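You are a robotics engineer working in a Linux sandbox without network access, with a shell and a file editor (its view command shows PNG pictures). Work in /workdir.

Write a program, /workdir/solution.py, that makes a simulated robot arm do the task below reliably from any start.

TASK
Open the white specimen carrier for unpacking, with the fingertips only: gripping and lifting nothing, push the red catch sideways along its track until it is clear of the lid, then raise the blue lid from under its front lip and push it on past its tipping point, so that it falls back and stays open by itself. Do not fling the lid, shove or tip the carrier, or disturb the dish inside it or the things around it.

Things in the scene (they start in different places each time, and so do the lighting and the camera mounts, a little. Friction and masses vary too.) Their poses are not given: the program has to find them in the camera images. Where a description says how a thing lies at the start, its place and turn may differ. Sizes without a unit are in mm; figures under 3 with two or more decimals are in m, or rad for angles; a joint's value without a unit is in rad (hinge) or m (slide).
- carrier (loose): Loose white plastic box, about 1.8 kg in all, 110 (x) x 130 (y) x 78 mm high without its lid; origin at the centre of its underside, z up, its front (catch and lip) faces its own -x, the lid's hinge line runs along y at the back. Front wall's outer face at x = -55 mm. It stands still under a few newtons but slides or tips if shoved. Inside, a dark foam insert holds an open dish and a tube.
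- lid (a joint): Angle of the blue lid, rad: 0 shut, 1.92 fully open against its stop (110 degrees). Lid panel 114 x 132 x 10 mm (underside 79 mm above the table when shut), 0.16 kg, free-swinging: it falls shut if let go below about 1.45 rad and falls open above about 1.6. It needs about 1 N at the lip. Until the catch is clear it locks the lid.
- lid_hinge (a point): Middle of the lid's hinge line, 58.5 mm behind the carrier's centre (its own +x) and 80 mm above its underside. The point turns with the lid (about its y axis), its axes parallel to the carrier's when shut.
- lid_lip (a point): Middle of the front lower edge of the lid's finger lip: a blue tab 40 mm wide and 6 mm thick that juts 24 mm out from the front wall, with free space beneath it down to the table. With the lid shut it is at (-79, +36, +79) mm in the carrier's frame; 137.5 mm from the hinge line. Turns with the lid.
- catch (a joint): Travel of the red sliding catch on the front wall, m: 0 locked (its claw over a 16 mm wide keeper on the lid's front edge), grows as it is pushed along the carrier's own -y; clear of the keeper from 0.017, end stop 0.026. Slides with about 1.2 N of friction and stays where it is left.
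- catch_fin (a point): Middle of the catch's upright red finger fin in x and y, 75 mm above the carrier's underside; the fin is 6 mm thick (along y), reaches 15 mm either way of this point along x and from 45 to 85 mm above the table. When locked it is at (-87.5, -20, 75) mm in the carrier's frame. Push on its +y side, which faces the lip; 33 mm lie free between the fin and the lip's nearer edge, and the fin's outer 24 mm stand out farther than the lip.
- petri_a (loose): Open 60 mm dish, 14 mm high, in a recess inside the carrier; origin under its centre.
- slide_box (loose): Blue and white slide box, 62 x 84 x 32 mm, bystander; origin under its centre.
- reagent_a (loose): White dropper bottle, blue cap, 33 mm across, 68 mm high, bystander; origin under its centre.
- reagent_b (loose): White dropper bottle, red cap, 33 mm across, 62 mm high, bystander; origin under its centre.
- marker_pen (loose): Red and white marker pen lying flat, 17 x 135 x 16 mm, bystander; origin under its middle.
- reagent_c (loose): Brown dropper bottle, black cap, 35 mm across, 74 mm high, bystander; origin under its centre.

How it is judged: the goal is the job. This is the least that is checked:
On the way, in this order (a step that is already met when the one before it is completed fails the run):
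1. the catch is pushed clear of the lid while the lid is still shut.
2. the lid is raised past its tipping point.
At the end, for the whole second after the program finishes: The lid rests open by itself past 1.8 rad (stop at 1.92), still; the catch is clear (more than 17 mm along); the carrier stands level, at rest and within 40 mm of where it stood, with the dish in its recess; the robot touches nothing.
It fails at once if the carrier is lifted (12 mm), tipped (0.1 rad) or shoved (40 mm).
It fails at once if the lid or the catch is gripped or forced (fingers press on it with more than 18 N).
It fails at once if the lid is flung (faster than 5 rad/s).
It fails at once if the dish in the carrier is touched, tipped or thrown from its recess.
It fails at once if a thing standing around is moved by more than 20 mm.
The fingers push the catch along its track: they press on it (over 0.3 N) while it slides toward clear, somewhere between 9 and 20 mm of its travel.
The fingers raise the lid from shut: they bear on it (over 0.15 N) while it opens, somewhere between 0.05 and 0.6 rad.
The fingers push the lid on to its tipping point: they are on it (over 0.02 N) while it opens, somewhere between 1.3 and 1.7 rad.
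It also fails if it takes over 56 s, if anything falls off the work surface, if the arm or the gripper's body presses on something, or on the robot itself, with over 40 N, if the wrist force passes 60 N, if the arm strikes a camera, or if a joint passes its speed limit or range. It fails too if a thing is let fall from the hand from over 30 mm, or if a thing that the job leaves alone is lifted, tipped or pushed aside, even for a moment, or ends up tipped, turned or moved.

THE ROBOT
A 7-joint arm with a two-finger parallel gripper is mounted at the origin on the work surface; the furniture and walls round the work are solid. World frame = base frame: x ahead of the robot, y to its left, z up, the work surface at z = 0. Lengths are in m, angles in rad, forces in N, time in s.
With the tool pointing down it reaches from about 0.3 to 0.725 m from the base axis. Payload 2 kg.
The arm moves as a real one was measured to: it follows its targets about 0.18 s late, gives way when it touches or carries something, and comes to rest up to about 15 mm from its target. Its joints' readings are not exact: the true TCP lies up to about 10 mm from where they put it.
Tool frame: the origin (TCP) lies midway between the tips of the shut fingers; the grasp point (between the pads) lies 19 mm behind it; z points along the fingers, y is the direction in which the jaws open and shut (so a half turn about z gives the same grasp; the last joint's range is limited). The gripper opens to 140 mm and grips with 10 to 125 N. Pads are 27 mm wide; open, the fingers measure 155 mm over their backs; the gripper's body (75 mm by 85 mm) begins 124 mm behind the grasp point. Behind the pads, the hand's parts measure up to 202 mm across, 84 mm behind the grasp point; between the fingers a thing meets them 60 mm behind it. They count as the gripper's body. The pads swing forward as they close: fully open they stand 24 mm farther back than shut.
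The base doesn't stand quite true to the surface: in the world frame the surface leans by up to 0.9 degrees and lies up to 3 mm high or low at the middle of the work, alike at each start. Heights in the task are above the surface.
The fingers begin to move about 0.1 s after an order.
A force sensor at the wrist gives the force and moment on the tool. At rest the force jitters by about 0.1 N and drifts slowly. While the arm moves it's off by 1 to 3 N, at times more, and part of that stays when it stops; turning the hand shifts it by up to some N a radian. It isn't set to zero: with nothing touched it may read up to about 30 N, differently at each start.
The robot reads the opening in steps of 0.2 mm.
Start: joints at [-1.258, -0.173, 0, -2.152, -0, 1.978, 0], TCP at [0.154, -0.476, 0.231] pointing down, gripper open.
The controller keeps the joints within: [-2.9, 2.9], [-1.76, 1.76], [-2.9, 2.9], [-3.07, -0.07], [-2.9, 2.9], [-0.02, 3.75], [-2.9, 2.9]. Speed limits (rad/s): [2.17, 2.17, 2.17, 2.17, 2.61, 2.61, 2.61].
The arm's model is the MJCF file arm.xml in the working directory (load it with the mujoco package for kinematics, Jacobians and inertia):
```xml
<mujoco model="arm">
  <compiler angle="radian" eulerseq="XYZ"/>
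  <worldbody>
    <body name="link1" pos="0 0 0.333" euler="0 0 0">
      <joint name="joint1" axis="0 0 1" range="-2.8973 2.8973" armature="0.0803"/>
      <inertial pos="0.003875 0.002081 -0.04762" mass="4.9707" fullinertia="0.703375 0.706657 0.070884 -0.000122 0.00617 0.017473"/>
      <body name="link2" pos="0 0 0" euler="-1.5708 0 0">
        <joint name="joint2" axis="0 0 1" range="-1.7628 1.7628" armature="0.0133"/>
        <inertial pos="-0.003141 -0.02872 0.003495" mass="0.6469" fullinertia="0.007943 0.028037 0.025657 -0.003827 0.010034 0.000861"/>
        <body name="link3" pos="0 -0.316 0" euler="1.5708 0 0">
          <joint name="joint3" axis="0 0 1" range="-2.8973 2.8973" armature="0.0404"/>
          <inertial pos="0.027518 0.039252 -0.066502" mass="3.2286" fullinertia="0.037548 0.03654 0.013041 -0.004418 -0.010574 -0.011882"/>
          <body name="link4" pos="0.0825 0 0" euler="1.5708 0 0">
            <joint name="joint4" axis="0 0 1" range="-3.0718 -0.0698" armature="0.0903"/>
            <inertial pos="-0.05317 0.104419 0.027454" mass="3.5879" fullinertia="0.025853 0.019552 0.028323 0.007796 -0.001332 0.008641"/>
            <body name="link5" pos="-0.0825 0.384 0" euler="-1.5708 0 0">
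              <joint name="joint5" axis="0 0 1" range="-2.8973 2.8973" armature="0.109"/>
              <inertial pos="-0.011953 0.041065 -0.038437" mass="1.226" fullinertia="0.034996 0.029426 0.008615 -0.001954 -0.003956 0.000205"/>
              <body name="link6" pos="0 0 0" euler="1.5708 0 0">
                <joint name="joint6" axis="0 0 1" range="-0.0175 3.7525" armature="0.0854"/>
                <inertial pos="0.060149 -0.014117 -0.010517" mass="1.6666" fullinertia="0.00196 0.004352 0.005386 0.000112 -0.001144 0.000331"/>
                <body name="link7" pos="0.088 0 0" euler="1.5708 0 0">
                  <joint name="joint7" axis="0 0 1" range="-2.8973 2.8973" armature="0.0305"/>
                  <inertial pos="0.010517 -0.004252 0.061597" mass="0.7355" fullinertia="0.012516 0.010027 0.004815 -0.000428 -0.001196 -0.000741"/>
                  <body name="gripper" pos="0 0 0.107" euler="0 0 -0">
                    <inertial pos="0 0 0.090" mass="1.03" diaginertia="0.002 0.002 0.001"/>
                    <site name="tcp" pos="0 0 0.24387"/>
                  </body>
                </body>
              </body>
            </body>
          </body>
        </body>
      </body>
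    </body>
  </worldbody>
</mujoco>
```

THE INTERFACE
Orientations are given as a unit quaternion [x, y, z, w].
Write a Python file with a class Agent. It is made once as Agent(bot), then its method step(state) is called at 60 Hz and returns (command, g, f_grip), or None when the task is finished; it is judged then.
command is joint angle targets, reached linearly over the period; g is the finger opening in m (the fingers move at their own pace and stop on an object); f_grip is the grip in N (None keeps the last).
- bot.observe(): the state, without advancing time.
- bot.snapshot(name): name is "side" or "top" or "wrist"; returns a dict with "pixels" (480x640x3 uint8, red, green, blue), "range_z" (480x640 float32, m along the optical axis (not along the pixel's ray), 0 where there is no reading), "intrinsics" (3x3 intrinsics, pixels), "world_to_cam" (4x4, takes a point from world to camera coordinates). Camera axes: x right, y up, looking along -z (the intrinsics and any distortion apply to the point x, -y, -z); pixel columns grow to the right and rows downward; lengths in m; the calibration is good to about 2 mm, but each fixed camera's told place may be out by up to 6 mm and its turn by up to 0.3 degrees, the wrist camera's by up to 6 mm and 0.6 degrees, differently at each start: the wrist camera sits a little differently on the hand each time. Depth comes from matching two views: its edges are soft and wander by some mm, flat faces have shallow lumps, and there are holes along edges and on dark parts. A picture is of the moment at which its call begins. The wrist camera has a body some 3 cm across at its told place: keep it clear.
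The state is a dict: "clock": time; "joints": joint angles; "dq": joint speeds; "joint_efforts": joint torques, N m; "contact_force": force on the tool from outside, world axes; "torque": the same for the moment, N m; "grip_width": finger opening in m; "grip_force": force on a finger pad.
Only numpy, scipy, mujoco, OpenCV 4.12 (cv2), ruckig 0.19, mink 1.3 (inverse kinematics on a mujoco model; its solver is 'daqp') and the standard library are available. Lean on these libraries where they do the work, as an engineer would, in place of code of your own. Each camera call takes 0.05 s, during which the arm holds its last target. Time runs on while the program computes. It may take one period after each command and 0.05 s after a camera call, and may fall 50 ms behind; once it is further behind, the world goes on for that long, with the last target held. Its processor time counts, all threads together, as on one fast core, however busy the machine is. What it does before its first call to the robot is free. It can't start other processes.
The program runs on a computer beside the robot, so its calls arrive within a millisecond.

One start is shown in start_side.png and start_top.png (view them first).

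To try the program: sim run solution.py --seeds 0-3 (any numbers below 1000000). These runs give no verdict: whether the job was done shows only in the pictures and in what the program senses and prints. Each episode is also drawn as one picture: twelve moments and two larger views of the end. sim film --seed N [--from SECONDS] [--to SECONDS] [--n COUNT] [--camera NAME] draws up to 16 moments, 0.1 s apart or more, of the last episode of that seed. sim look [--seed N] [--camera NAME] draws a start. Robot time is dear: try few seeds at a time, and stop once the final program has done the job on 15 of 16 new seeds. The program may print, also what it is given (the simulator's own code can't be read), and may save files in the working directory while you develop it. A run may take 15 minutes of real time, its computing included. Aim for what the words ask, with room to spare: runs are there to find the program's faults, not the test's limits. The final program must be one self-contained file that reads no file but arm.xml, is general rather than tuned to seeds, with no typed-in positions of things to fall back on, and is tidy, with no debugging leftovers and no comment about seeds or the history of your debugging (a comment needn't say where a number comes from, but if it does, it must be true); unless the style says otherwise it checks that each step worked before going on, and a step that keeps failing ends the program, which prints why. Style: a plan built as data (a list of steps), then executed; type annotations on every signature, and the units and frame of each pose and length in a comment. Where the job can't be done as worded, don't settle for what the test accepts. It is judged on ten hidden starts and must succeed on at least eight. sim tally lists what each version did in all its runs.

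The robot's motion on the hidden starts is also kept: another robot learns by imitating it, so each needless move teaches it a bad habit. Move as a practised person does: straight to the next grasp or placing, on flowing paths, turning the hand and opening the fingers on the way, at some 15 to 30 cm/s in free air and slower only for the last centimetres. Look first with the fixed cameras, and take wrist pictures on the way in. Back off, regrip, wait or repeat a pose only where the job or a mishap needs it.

```bash
cd /workdir; ls -la; sim --help; sim run --help; nproc; python -V
```

View /workdir/start_side.png

View /workdir/start_top.png

```text
total 860
drwxr-xr-x  3 agent agent   4096 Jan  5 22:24 .
drwxr-xr-x 23 root  root    4096 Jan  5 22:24 ..
-rw-r--r--  1 agent agent   2538 Jan  1  1970 arm.xml
drwxr-xr-x  2 agent agent   4096 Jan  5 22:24 pics
-rw-r--r--  1 agent agent 433764 Jan  1  1970 start_side.png
-rw-r--r--  1 agent agent 427931 Jan  1  1970 start_top.png
usage: sim [-h] {run,look,film,tally} ...

positional arguments:
  {run,look,film,tally}

options:
  -h, --help            show this help message and exit
usage: sim run [-h] [--seeds SEEDS] [--film] program

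positional arguments:
  program

options:
  -h, --help     show this help message and exit
  --seeds SEEDS
  --film
4
Python 3.13.15
```

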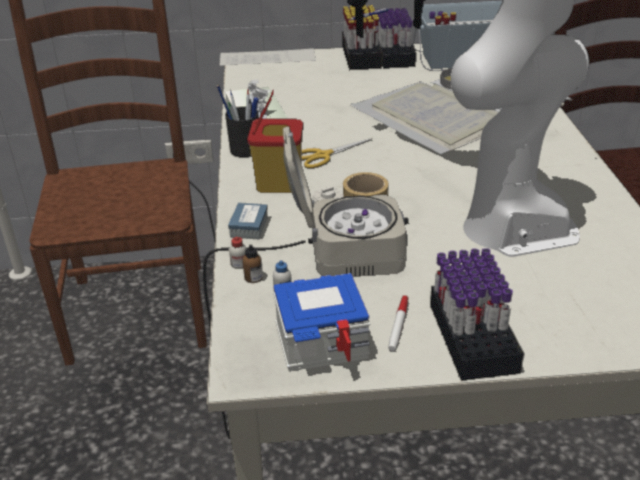

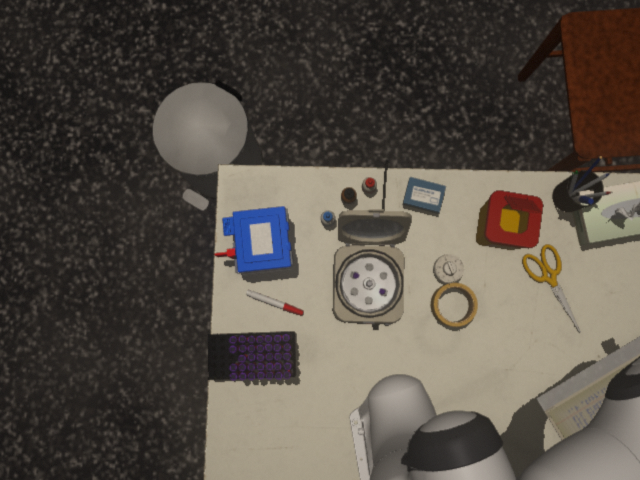

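```bash
cd /workdir; mkdir -p d; cat > cap.py <<'E'
import numpy as np, pickle, time, os
class Agent:
    def __init__(s, bot):
        d={n:bot.snapshot(n) for n in ("side","top","wrist")}
        d['st']=bot.observe()
        d['side2']=bot.snapshot('side'); d['top2']=bot.snapshot('top')
        k=abs(hash(float(d['top']['world_to_cam'][0,3])))%100000
        pickle.dump(d,open(f'd/cap{k}.pk','wb'))
        print(k,d['st'])
        for n in ("side","top","wrist"): print(n,list(d[n]),d[n]['intrinsics'].round(1).tolist(),np.linalg.inv(d[n]['world_to_cam']).round(3))
    def step(s,st): return None
E
sim run cap.py --seeds 0-5; ls pics d; sim look --help; sim film --help
```

```text
seed 0: ran (1.55 s)
  peaks (forces smoothed over 0.04 s; joint_speed as a share of its limit): {'wrist_N': 0.08, 'joint_speed': 0.0}
  printed:
    19744 {'clock': 0.15, 'joints': array([-1.25800150e+00, -1.74411109e-01, -8.54786040e-07, -2.15084646e+00,
            1.23635235e-06,  1.97824678e+00, -1.66780169e-06]), 'dq': array([ 0.00024308,  0.00114284, -0.00033203,  0.00096969,  0.00129814,
            0.00067903,  0.00012966]), 'joint_efforts': array([ -0.21066119, -25.38288784,  -0.42330547,  23.60654555,
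             0.6381997 ,   2.46069277,   0.11763098]), 'contact_force': array([  4.76684367,   9.36137064, -15.59080364]), 'torque': array([ 0.30110034, -0.01805249,  0.0836369 ]), 'grip_force': 0.0, 'grip_width': 0.139956}
    side ['pixels', 'range_z', 'intrinsics', 'world_to_cam'] [[770.5, 0.0, 319.3], [0.0, 770.5, 244.7], [0.0, 0.0, 1.0]] [[-0.998 -0.049  0.034  0.416]
     [ 0.056 -0.568  0.821  1.23 ]
     [-0.021  0.822  0.57   0.834]
     [ 0.     0.     0.     1.   ]]
    top ['pixels', 'range_z', 'intrinsics', 'world_to_cam'] [[610.2, 0.0, 323.3], [0.0, 610.2, 241.8], [0.0, 0.0, 1.0]] [[ 0.003  0.993 -0.121  0.231]
     [-1.     0.003  0.006  0.175]
     [ 0.006  0.121  0.993  1.382]
     [ 0.     0.     0.     1.   ]]
    wrist ['pixels', 'range_z', 'intrinsics', 'world_to_cam'] [[526.4, 0.0, 313.9], [0.0, 526.4, 239.5], [0.0, 0.0, 1.0]] [[ 0.952 -0.3   -0.062  0.151]
     [ 0.307  0.933  0.19  -0.407]
     [ 0.    -0.2    0.98   0.457]
     [ 0.     0.     0.     1.   ]]
seed 1: ran (1.55 s)
  peaks (forces smoothed over 0.04 s; joint_speed as a share of its limit): {'wrist_N': 0.08, 'joint_speed': 0.0}
  printed:
    72704 {'clock': 0.15, 'joints': array([-1.25799808e+00, -1.74412492e-01, -3.79457537e-06, -2.15083094e+00,
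           -4.06208200e-07,  1.97824649e+00, -5.50184463e-06]), 'dq': array([-4.93877219e-04,  9.48568098e-04, -4.05359980e-04,  5.07593516e-05,
            1.88407970e-04,  2.44669073e-04,  2.47947871e-04]), 'joint_efforts': array([ -0.22186799, -25.38261791,  -0.41893307,  23.61149945,
             0.64237522,   2.46431145,   0.12405216]), 'contact_force': array([ 1.46181774, -8.70770902, -3.99796048]), 'torque': array([ 0.01855701, -0.01046774,  0.01018254]), 'grip_force': 0.0, 'grip_width': 0.139956}
    side ['pixels', 'range_z', 'intrinsics', 'world_to_cam'] [[770.5, 0.0, 319.3], [0.0, 770.5, 244.7], [0.0, 0.0, 1.0]] [[-0.997 -0.056  0.048  0.434]
     [ 0.072 -0.579  0.812  1.235]
     [-0.017  0.813  0.582  0.858]
     [ 0.     0.     0.     1.   ]]
    top ['pixels', 'range_z', 'intrinsics', 'world_to_cam'] [[610.2, 0.0, 323.3], [0.0, 610.2, 241.8], [0.0, 0.0, 1.0]] [[-0.019  0.995 -0.096  0.231]
     [-1.    -0.018  0.011  0.165]
     [ 0.009  0.097  0.995  1.378]
     [ 0.     0.     0.     1.   ]]
    wrist ['pixels', 'range_z', 'intrinsics', 'world_to_cam'] [[526.4, 0.0, 313.9], [0.0, 526.4, 239.5], [0.0, 0.0, 1.0]] [[ 0.952 -0.3   -0.062  0.151]
     [ 0.307  0.933  0.19  -0.407]
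     [ 0.    -0.2    0.98   0.457]
     [ 0.     0.     0.     1.   ]]
seed 2: ran (1.55 s)
  peaks (forces smoothed over 0.04 s; joint_speed as a share of its limit): {'wrist_N': 0.08, 'joint_speed': 0.0}
  printed:
    23200 {'clock': 0.15, 'joints': array([-1.25799169e+00, -1.74409181e-01,  4.10516533e-06, -2.15084653e+00,
           -9.09315846e-06,  1.97823427e+00, -2.73356588e-06]), 'dq': array([0.00038791, 0.00052658, 0.00053743, 0.00047876, 0.00031175,
           0.00107796, 0.00083801]), 'joint_efforts': array([ -0.21128079, -25.3907943 ,  -0.42315481,  23.6056104 ,
             0.65298159,   2.45929929,   0.1255918 ]), 'contact_force': array([ -0.41095012,  -3.38687296, -13.30571089]), 'torque': array([ 0.08456196, -0.2085816 ,  0.03986561]), 'grip_force': 0.0, 'grip_width': 0.139956}
    side ['pixels', 'range_z', 'intrinsics', 'world_to_cam'] [[770.5, 0.0, 319.3], [0.0, 770.5, 244.7], [0.0, 0.0, 1.0]] [[-0.998 -0.062  0.033  0.439]
     [ 0.063 -0.583  0.81   1.23 ]
     [-0.031  0.81   0.585  0.853]
     [ 0.     0.     0.     1.   ]]
    top ['pixels', 'range_z', 'intrinsics', 'world_to_cam'] [[610.2, 0.0, 323.3], [0.0, 610.2, 241.8], [0.0, 0.0, 1.0]] [[-2.900e-02  9.930e-01 -1.180e-01  2.170e-01]
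     [-1.000e+00 -2.900e-02  1.000e-03  1.570e-01]
     [-2.000e-03  1.180e-01  9.930e-01  1.406e+00]
     [ 0.000e+00  0.000e+00  0.000e+00  1.000e+00]]
    wrist ['pixels', 'range_z', 'intrinsics', 'world_to_cam'] [[526.4, 0.0, 313.9], [0.0, 526.4, 239.5], [0.0, 0.0, 1.0]] [[ 0.952 -0.3   -0.062  0.151]
     [ 0.307  0.933  0.19  -0.407]
     [ 0.    -0.2    0.98   0.457]
     [ 0.     0.     0.     1.   ]]
seed 3: ran (1.55 s)
  peaks (forces smoothed over 0.04 s; joint_speed as a share of its limit): {'wrist_N': 0.08, 'joint_speed': 0.0}
  printed:
    11552 {'clock': 0.15, 'joints': array([-1.25800351e+00, -1.74406480e-01,  2.20571271e-06, -2.15084037e+00,
            7.78447454e-06,  1.97824628e+00, -6.89305088e-06]), 'dq': array([ 0.00024185,  0.00113392,  0.00022673,  0.00068866,  0.00066995,
            0.00092454, -0.00036285]), 'joint_efforts': array([ -0.20142829, -25.37906982,  -0.41118568,  23.60803131,
             0.64943039,   2.4538338 ,   0.11975407]), 'contact_force': array([ 4.34834027, -0.0898949 ,  0.23621244]), 'torque': array([-0.00863406, -0.07170425,  0.04294305]), 'grip_force': 0.0, 'grip_width': 0.139956}
    side ['pixels', 'range_z', 'intrinsics', 'world_to_cam'] [[770.5, 0.0, 319.3], [0.0, 770.5, 244.7], [0.0, 0.0, 1.0]] [[-1.    -0.005  0.025  0.416]
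     [ 0.023 -0.589  0.808  1.227]
     [ 0.011  0.808  0.589  0.849]
     [ 0.     0.     0.     1.   ]]
    top ['pixels', 'range_z', 'intrinsics', 'world_to_cam'] [[610.2, 0.0, 323.3], [0.0, 610.2, 241.8], [0.0, 0.0, 1.0]] [[-0.012  0.995 -0.104  0.232]
     [-1.    -0.012  0.002  0.157]
     [ 0.     0.104  0.995  1.402]
     [ 0.     0.     0.     1.   ]]
    wrist ['pixels', 'range_z', 'intrinsics', 'world_to_cam'] [[526.4, 0.0, 313.9], [0.0, 526.4, 239.5], [0.0, 0.0, 1.0]] [[ 0.952 -0.3   -0.062  0.151]
     [ 0.307  0.933  0.19  -0.407]
     [ 0.    -0.2    0.98   0.457]
     [ 0.     0.     0.     1.   ]]
seed 4: ran (1.55 s)
  peaks (forces smoothed over 0.04 s; joint_speed as a share of its limit): {'wrist_N': 0.08, 'joint_speed': 0.0}
  printed:
    77600 {'clock': 0.15, 'joints': array([-1.25799543e+00, -1.74408866e-01, -6.57178074e-06, -2.15084096e+00,
            1.89807211e-06,  1.97824036e+00,  4.98554782e-06]), 'dq': array([-0.00053719,  0.00107118, -0.00015842,  0.00047581,  0.00051883,
           -0.00019672,  0.00032871]), 'joint_efforts': array([ -0.21493675, -25.37549405,  -0.4273639 ,  23.59902334,
             0.64300888,   2.45789658,   0.12696976]), 'contact_force': array([-10.66043877,  -0.87866202,  -3.17370209]), 'torque': array([-0.05830493,  0.29994273,  0.08242332]), 'grip_force': 0.0, 'grip_width': 0.139956}
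    side ['pixels', 'range_z', 'intrinsics', 'world_to_cam'] [[770.5, 0.0, 319.3], [0.0, 770.5, 244.7], [0.0, 0.0, 1.0]] [[-1.000e+00 -1.000e-03  2.400e-02  4.230e-01]
     [ 2.000e-02 -5.730e-01  8.190e-01  1.236e+00]
     [ 1.300e-02  8.190e-01  5.730e-01  8.580e-01]
     [ 0.000e+00  0.000e+00  0.000e+00  1.000e+00]]
    top ['pixels', 'range_z', 'intrinsics', 'world_to_cam'] [[610.2, 0.0, 323.3], [0.0, 610.2, 241.8], [0.0, 0.0, 1.0]] [[-0.033  0.992 -0.123  0.233]
     [-0.999 -0.032  0.013  0.163]
     [ 0.009  0.123  0.992  1.374]
     [ 0.     0.     0.     1.   ]]
    wrist ['pixels', 'range_z', 'intrinsics', 'world_to_cam'] [[526.4, 0.0, 313.9], [0.0, 526.4, 239.5], [0.0, 0.0, 1.0]] [[ 0.952 -0.3   -0.062  0.151]
     [ 0.307  0.933  0.19  -0.407]
     [ 0.    -0.2    0.98   0.457]
     [ 0.     0.     0.     1.   ]]
seed 5: ran (1.55 s)
  peaks (forces smoothed over 0.04 s; joint_speed as a share of its limit): {'wrist_N': 0.08, 'joint_speed': 0.0}
  printed:
    88544 {'clock': 0.15, 'joints': array([-1.25799787e+00, -1.74413076e-01,  1.21528838e-06, -2.15083817e+00,
           -3.31333056e-06,  1.97824493e+00,  1.55869216e-07]), 'dq': array([ 4.14028960e-04,  1.59255236e-03, -5.35243761e-04,  4.34247065e-04,
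            5.71718476e-04,  7.48450982e-05, -2.23333937e-04]), 'joint_efforts': array([ -0.20589132, -25.38395124,  -0.42737856,  23.60501569,
             0.64173459,   2.46187869,   0.13347533]), 'contact_force': array([  2.10001044, -11.02484447,  -2.05858641]), 'torque': array([-0.72140748, -0.08778214, -0.34038443]), 'grip_force': 0.0, 'grip_width': 0.139956}
    side ['pixels', 'range_z', 'intrinsics', 'world_to_cam'] [[770.5, 0.0, 319.3], [0.0, 770.5, 244.7], [0.0, 0.0, 1.0]] [[-0.996 -0.074  0.054  0.445]
     [ 0.087 -0.585  0.806  1.225]
     [-0.028  0.808  0.589  0.844]
     [ 0.     0.     0.     1.   ]]
    top ['pixels', 'range_z', 'intrinsics', 'world_to_cam'] [[610.2, 0.0, 323.3], [0.0, 610.2, 241.8], [0.0, 0.0, 1.0]] [[-0.02   0.991 -0.129  0.208]
     [-1.    -0.019  0.008  0.163]
     [ 0.006  0.129  0.992  1.404]
     [ 0.     0.     0.     1.   ]]
    wrist ['pixels', 'range_z', 'intrinsics', 'world_to_cam'] [[526.4, 0.0, 313.9], [0.0, 526.4, 239.5], [0.0, 0.0, 1.0]] [[ 0.952 -0.3   -0.062  0.151]
     [ 0.307  0.933  0.19  -0.407]
     [ 0.    -0.2    0.98   0.457]
     [ 0.     0.     0.     1.   ]]
6 run
d:
cap11552.pk
cap19744.pk
cap23200.pk
cap72704.pk
cap77600.pk
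cap88544.pk

pics:
usage: sim look [-h] [--seed SEED] [--camera CAMERA]

options:
  -h, --help       show this help message and exit
  --seed SEED
  --camera CAMERA
usage: sim film [-h] [--seed SEED] [--from START] [--to STOP] [--n N]
                [--camera CAMERA]

options:
  -h, --help       show this help message and exit
  --seed SEED
  --from START
  --to STOP
  --n N
  --camera CAMERA
```

```bash
cd /workdir; cat > v.py <<'E'
import numpy as np,pickle,cv2
ks=[19744,72704,23200,11552,77600,88544]
D=[pickle.load(open(f'd/cap{k}.pk','rb')) for k in ks]
def cloud(s):
    K=s['intrinsics'];z=s['range_z'];v,u=np.mgrid[:480,:640]
    p=np.stack([(u-K[0,2])/K[0,0]*z,-(v-K[1,2])/K[1,1]*z,-z],-1)
    T=np.linalg.inv(s['world_to_cam']);return p@T[:3,:3].T+T[:3,3]
if __name__=='__main__':
    cv2.imwrite('d/a.png',np.vstack([np.hstack([cv2.resize(d['top']['pixels'][140:400,160:460],None,fx=2,fy=2) for d in D[i:i+3]]) for i in (0,3)])[...,::-1])
    cv2.imwrite('d/b.png',np.vstack([np.hstack([cv2.resize(d['side']['pixels'][230:410,220:420],None,fx=3,fy=3,interpolation=cv2.INTER_CUBIC) for d in D[i:i+3]]) for i in (0,3)])[...,::-1])
    d=D[0];P=cloud(d['top']);Q=cloud(d['side'])
    f=lambda P,s:cv2.applyColorMap(np.uint8(np.clip((P[...,2]+.02)/.25,0,1)*255),cv2.COLORMAP_TURBO)*(s['range_z']>0)[...,None]
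    cv2.imwrite('d/c.png',np.vstack([np.hstack([f(P,d['top']),f(Q,d['side'])]),np.hstack([d['wrist']['pixels'][...,::-1],f(cloud(d['wrist'])*.6,d['wrist'])])]))
E
python v.py; ls pics
```

View /workdir/d/a.png

View /workdir/d/b.png

View /workdir/d/c.png

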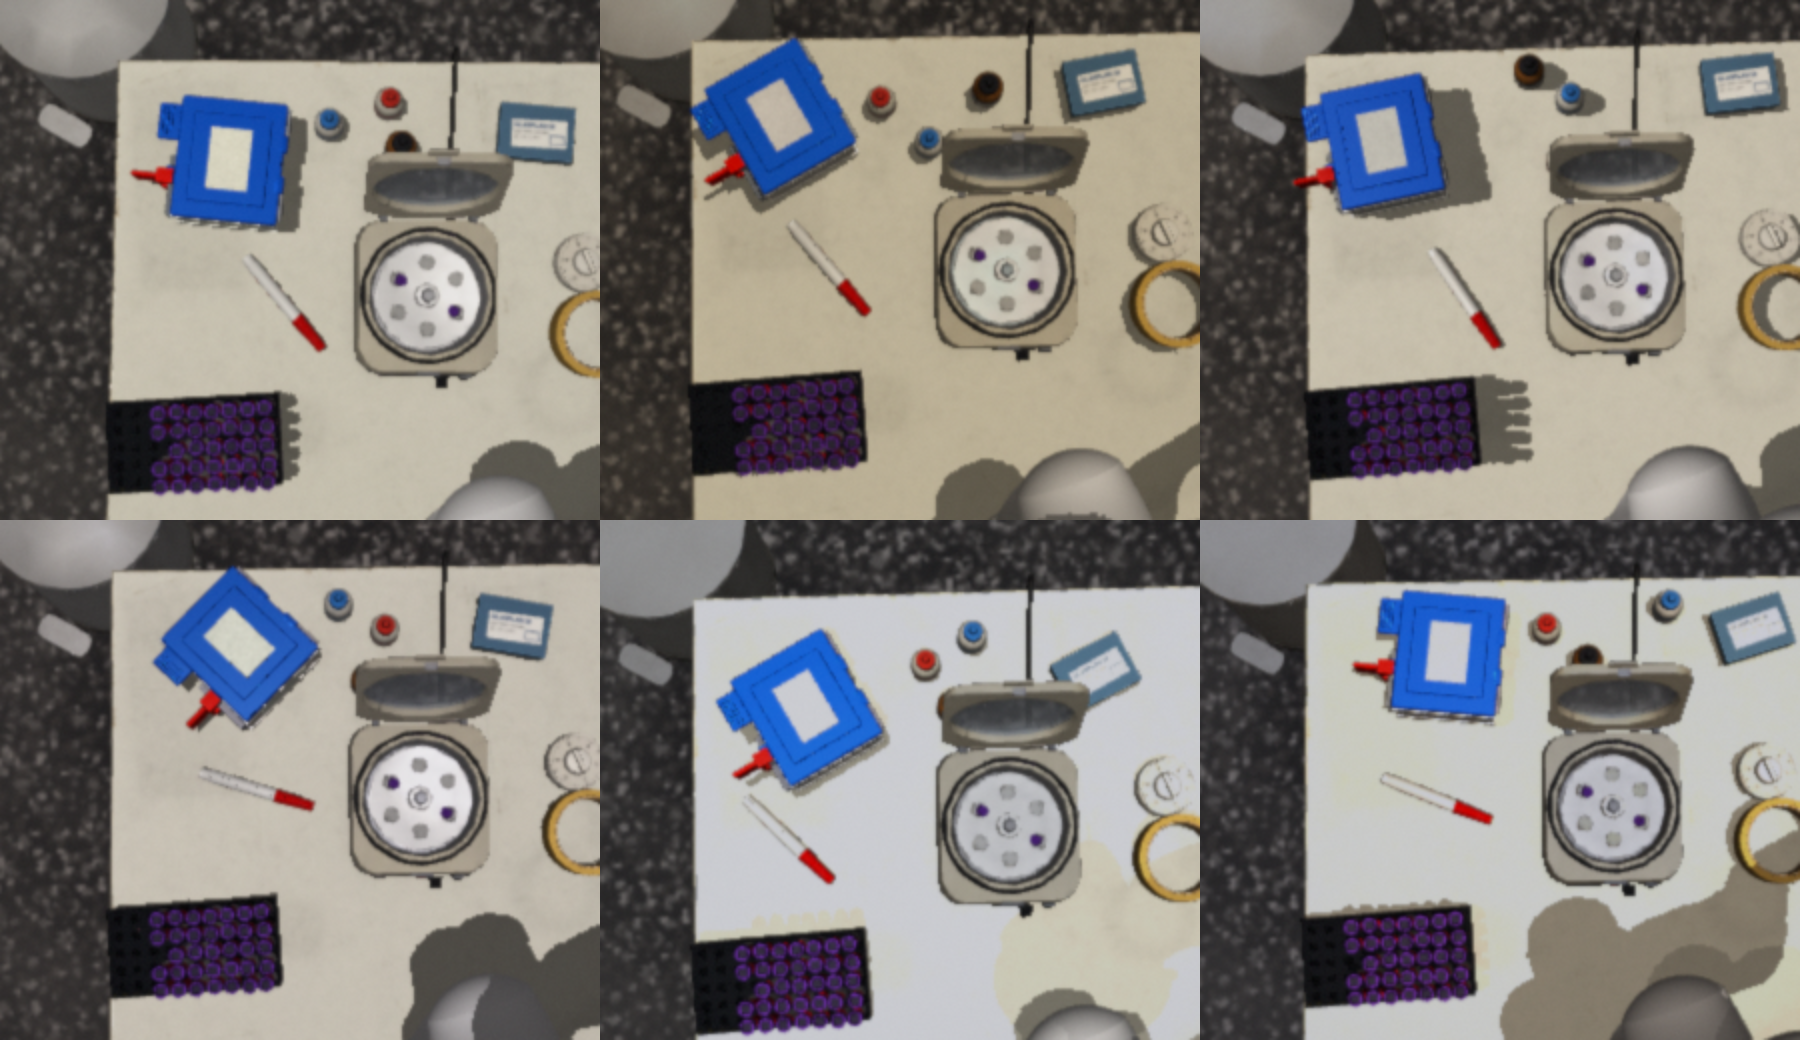

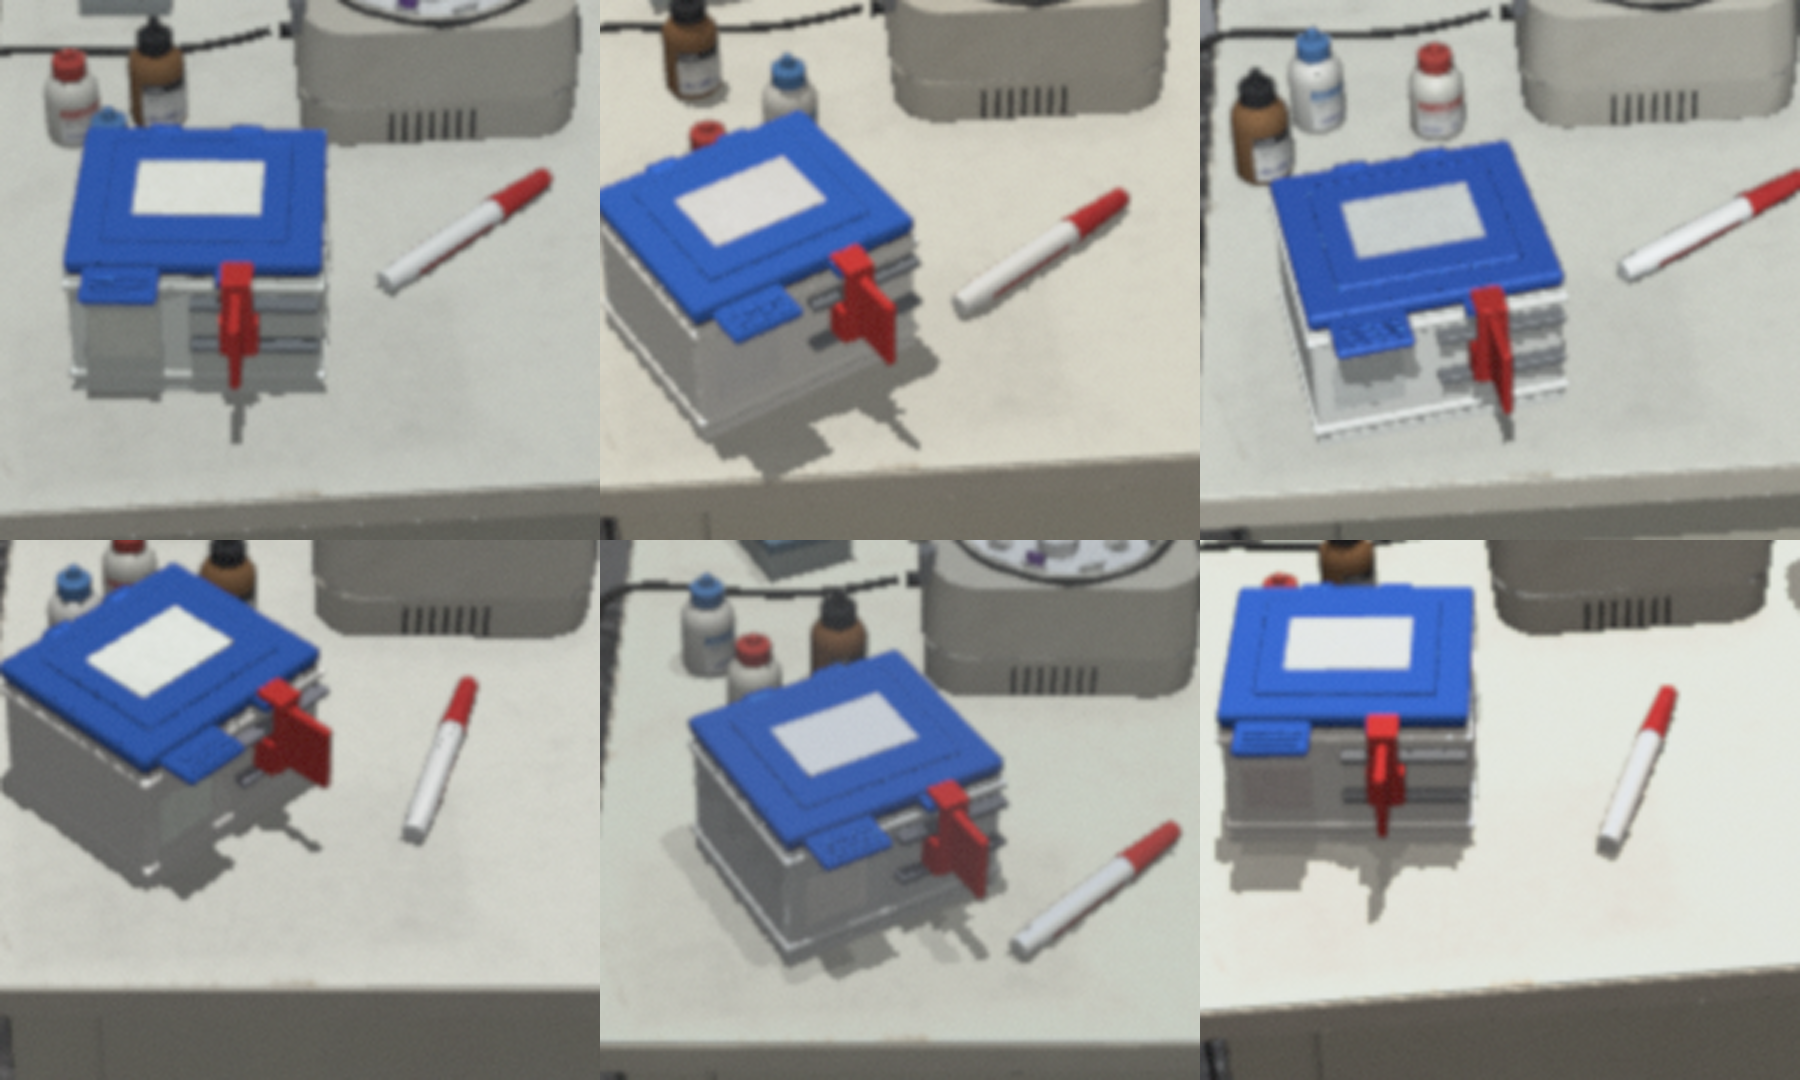

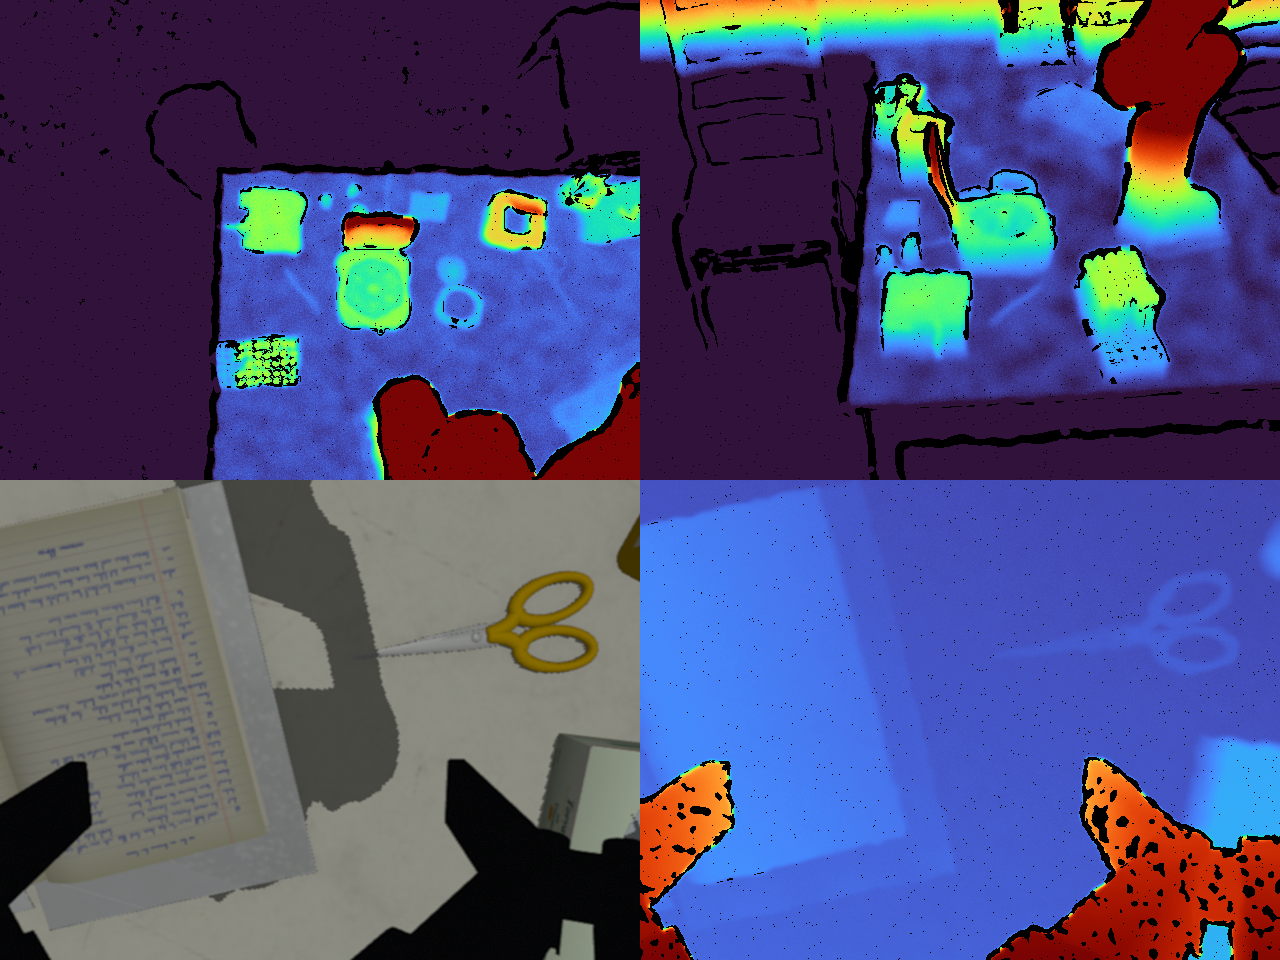

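```bash
cd /workdir; python -c "import matplotlib" ; cat > g.py <<'E'
from v import *
import mujoco
np.set_printoptions(precision=4,suppress=True)
m=mujoco.MjModel.from_xml_path('arm.xml');dd=mujoco.MjData(m)
def fk(q):
    dd.qpos[:]=q;mujoco.mj_kinematics(m,dd);T=np.eye(4);T[:3,:3]=dd.site_xmat[0].reshape(3,3);T[:3,3]=dd.site_xpos[0];return T
if __name__=='__main__':
  for d in D:
    T=fk(d['st']['joints']);C=np.linalg.inv(T)@np.linalg.inv(d['wrist']['world_to_cam'])
    if d is D[0]:print(T,C)
    for n in('top','side'):
        P=cloud(d[n]);h=cv2.cvtColor(d[n]['pixels'],cv2.COLOR_RGB2HSV)
        b=(h[...,0]>100)&(h[...,0]<120)&(h[...,1]>150)&(P[...,2]>.06)&(P[...,2]<.11)
        c=np.median(P[b],0)
        t=(np.linalg.norm(P[...,:2]-c[:2],axis=-1)<.3)&(abs(P[...,2])<.015)
        A=np.c_[P[t][:,:2]-c[:2],np.ones(t.sum())]
        print(n,c,b.sum(),np.median(h[b],0),np.linalg.lstsq(A,P[t][:,2])[0])
    P=(cloud(d['wrist'])-T[:3,3])@T[:3,:3]
    k=(d['wrist']['range_z']>0)&(d['wrist']['range_z']<.26)&(d['wrist']['pixels'].max(-1)<25)
    k=cv2.erode(k.astype('u1'),np.ones((3,3)))>0
    p=P[k]
    for s in(-1,1):
        q=p[p[:,1]*s>0];q=q[q[:,2]>np.percentile(q[:,2],99.5)];print('  tip',q.mean(0))
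    if d is D[0]:
        for z in np.arange(-.13,-.01,.005):
            q=p[(abs(p[:,2]-z)<.0025)]
            for s in(-1,1):
              r=q[q[:,1]*s>0]
              if len(r)>5:print(round(z,3),s,np.percentile(r[:,0],[2,50,98]),np.percentile(r[:,1],[2,98]))
  P=cloud(D[0]['top']);ok=D[0]['top']['range_z']>0
  print('   ',np.arange(.45,-.6,-.05).round(2))
  for x in np.arange(.7,.1,-.05):
    print(round(x,2),[int(1000*max(0,P[...,2][ok&(abs(P[...,0]-x)<.025)&(abs(P[...,1]-y)<.025)].max(initial=0))) for y in np.arange(.45,-.6,-.05)])
  cv2.imwrite('d/a.png',np.vstack([np.hstack([np.uint8((d['wrist']['pixels']/255)**.5*255) for d in D[i:i+3]]) for i in (0,3)])[...,::-1])
E
python g.py
```

View /workdir/d/a.png

```text
[[ 0.3077 -0.9515  0.0006  0.154 ]
 [-0.9515 -0.3077 -0.0017 -0.4762]
 [ 0.0018 -0.     -1.      0.2321]
 [ 0.      0.      0.      1.    ]] [[ 0.0011 -0.9801 -0.1983 -0.0659]
 [-1.     -0.0012  0.0002 -0.0184]
 [-0.0005  0.1983 -0.9801 -0.2251]
 [ 0.      0.      0.      1.    ]]
top [0.4418 0.2749 0.0942] 2698 [109. 227. 176.] [ 0.0044 -0.0124  0.004 ]
side [0.44   0.3055 0.0828] 3049 [110. 182. 169.] [ 0.0033 -0.0207 -0.0051]
  tip [-0.0035 -0.0721 -0.0292]
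  tip [ 0.0006  0.0752 -0.0205]
-0.13 -1 [-0.0097 -0.0087  0.0025] [-0.0825 -0.0437]
-0.13 1 [-0.0085 -0.0077 -0.003 ] [0.0406 0.0436]
-0.125 -1 [-0.0097 -0.0084  0.006 ] [-0.0848 -0.0492]
-0.125 1 [-0.0074 -0.0058 -0.0031] [0.0432 0.0482]
-0.12 -1 [-0.0098 -0.0086  0.0092] [-0.0878 -0.0524]
-0.12 1 [-0.0064 -0.0042 -0.0022] [0.0475 0.0513]
-0.115 -1 [-0.0098 -0.0083  0.0108] [-0.0914 -0.0567]
-0.115 1 [-0.0034 -0.0005  0.001 ] [0.0517 0.0542]
-0.11 -1 [-0.0095 -0.0083  0.0114] [-0.0952 -0.0606]
-0.11 1 [0.0001 0.0009 0.0034] [0.0547 0.0567]
-0.105 -1 [-0.01   -0.0018  0.0115] [-0.0959 -0.0694]
-0.105 1 [0.0038 0.0047 0.0066] [0.0581 0.0604]
-0.1 -1 [-0.01   -0.0087  0.0171] [-0.0957 -0.0668]
-0.095 -1 [-0.0099 -0.0077  0.0241] [-0.1012 -0.0674]
-0.095 1 [0.0083 0.0105 0.0118] [0.0638 0.066 ]
-0.09 -1 [-0.0113 -0.0085 -0.0028] [-0.0842 -0.0698]
-0.09 1 [-0.0039  0.0058  0.0136] [0.0673 0.07  ]
-0.085 -1 [-0.0113 -0.0098 -0.0012] [-0.0829 -0.0696]
-0.085 1 [-0.0098  0.0018  0.0141] [0.0685 0.0704]
-0.08 -1 [-0.0112 -0.0084  0.0011] [-0.0758 -0.0696]
-0.08 1 [-0.0102 -0.0004  0.0149] [0.0686 0.0724]
-0.075 -1 [-0.0111 -0.008   0.0058] [-0.0761 -0.07  ]
-0.075 1 [-0.0102  0.002   0.0143] [0.0688 0.0732]
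-0.07 -1 [-0.0109  0.0006  0.0102] [-0.0759 -0.07  ]
-0.07 1 [-0.0101  0.0005  0.0144] [0.0686 0.0726]
-0.065 -1 [-0.0105  0.0019  0.0141] [-0.0769 -0.0699]
-0.065 1 [-0.0101  0.0024  0.0148] [0.0687 0.0739]
-0.06 -1 [-0.0104 -0.      0.0145] [-0.0756 -0.07  ]
-0.06 1 [-0.01   -0.0024  0.016 ] [0.069  0.0756]
-0.055 -1 [-0.0103 -0.0071  0.0142] [-0.0754 -0.0701]
-0.055 1 [-0.0102  0.0024  0.0172] [0.0689 0.075 ]
-0.05 -1 [-0.0101 -0.0079  0.0013] [-0.0756 -0.0699]
-0.05 1 [-0.0103 -0.0016  0.0154] [0.0688 0.0738]
-0.045 -1 [-0.0099 -0.0045  0.0133] [-0.0747 -0.0699]
-0.045 1 [-0.0102  0.      0.0159] [0.069  0.0734]
-0.04 -1 [-0.0101 -0.0057  0.0133] [-0.0747 -0.0695]
-0.04 1 [-0.01    0.003   0.0152] [0.0692 0.0733]
-0.035 -1 [-0.0102 -0.0039  0.0115] [-0.0756 -0.0697]
-0.035 1 [-0.0098 -0.0003  0.015 ] [0.0694 0.0738]
-0.03 -1 [-0.0097 -0.0062  0.0109] [-0.0756 -0.07  ]
-0.03 1 [-0.0091  0.0036  0.0159] [0.0699 0.0741]
-0.025 -1 [-0.0088 -0.0074 -0.0048] [-0.0785 -0.0714]
-0.025 1 [-0.008   0.0011  0.019 ] [0.0715 0.0769]
-0.02 1 [-0.0066 -0.0055  0.0085] [0.0746 0.0787]
top [0.4532 0.3084 0.0861] 2665 [109. 230. 165.] [ 0.0146  0.001  -0.0007]
side [0.4592 0.3274 0.0943] 3264 [110. 180. 185.] [ 0.002  -0.0192  0.0046]
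  tip [ 0.0032 -0.0661 -0.0789]
  tip [ 0.0032  0.0809 -0.0176]
top [0.4531 0.3079 0.0944] 2564 [110. 214. 180.] [ 0.0064 -0.0066  0.0053]
side [0.4579 0.3419 0.0809] 3239 [111. 182. 172.] [ 0.0156 -0.0164 -0.005 ]
  tip [-0.0032 -0.0709 -0.0302]
  tip [-0.0012  0.0749 -0.0169]
top [0.4559 0.2478 0.0923] 2535 [109. 207. 180.] [ 0.0031 -0.0133  0.0039]
side [0.454  0.2815 0.098 ] 3034 [110. 180. 167.] [ 0.0038 -0.0214  0.0099]
  tip [-0.004  -0.0704 -0.0302]
  tip [ 0.0015  0.0768 -0.0224]
top [0.4147 0.275  0.09  ] 2696 [108. 224. 213.] [ 0.     -0.0043  0.0014]
side [0.4269 0.2921 0.083 ] 2772 [111. 163. 171.] [ 0.0044 -0.0175 -0.0043]
  tip [ 0.0024 -0.0686 -0.0553]
  tip [-0.0006  0.0738 -0.0204]
top [0.4641 0.242  0.079 ] 2356 [109. 222. 208.] [ 0.0085 -0.0105 -0.0075]
side [0.4693 0.2653 0.0881] 2840 [110. 183. 208.] [ 0.0123 -0.0116  0.001 ]
  tip [-0.0068 -0.0716 -0.0268]
  tip [-0.0066  0.0708 -0.0263]
    [ 0.45  0.4   0.35  0.3   0.25  0.2   0.15  0.1   0.05  0.   -0.05 -0.1
 -0.15 -0.2  -0.25 -0.3  -0.35 -0.4  -0.45 -0.5  -0.55]
0.7 [0, 0, 0, 0, 0, 0, 0, 0, 0, 0, 0, 0, 0, 0, 0, 0, 0, 0, 0, 0, 0]
0.65 [0, 0, 0, 0, 0, 0, 0, 0, 0, 0, 0, 0, 0, 0, 0, 0, 0, 0, 0, 0, 0]
0.6 [0, 0, 0, 0, 0, 0, 0, 0, 0, 0, 0, 0, 0, 0, 0, 0, 0, 0, 0, 0, 0]
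0.55 [0, 10, 23, 28, 17, 9, 14, 40, 25, 21, 13, 15, 17, 14, 13, 13, 110, 100, 101, 62, 58]
0.5 [0, 12, 100, 104, 101, 99, 65, 67, 26, 23, 44, 49, 13, 152, 150, 121, 115, 123, 113, 79, 66]
0.45 [0, 62, 97, 106, 105, 100, 46, 91, 65, 177, 69, 44, 14, 190, 204, 163, 87, 132, 97, 103, 61]
0.4 [0, 58, 97, 105, 103, 94, 227, 256, 264, 252, 48, 17, 134, 141, 143, 140, 41, 62, 72, 69, 60]
0.35 [0, 11, 36, 93, 95, 80, 101, 103, 102, 105, 34, 53, 47, 17, 25, 23, 19, 17, 17, 16, 19]
0.3 [0, 12, 10, 12, 22, 23, 98, 103, 98, 96, 27, 50, 49, 31, 16, 15, 19, 15, 16, 17, 16]
0.25 [0, 11, 9, 10, 11, 23, 100, 99, 100, 103, 27, 53, 54, 44, 15, 13, 18, 20, 16, 17, 13]
0.2 [0, 10, 95, 105, 112, 54, 69, 99, 105, 104, 17, 48, 46, 22, 16, 13, 17, 16, 14, 16, 15]
0.15 [0, 44, 108, 111, 111, 95, 13, 13, 11, 11, 9, 16, 678, 688, 605, 17, 11, 14, 23, 57, 26]
Traceback (most recent call last):
  File "<string>", line 1, in <module>
    import matplotlib
ModuleNotFoundError: No module named 'matplotlib'
```

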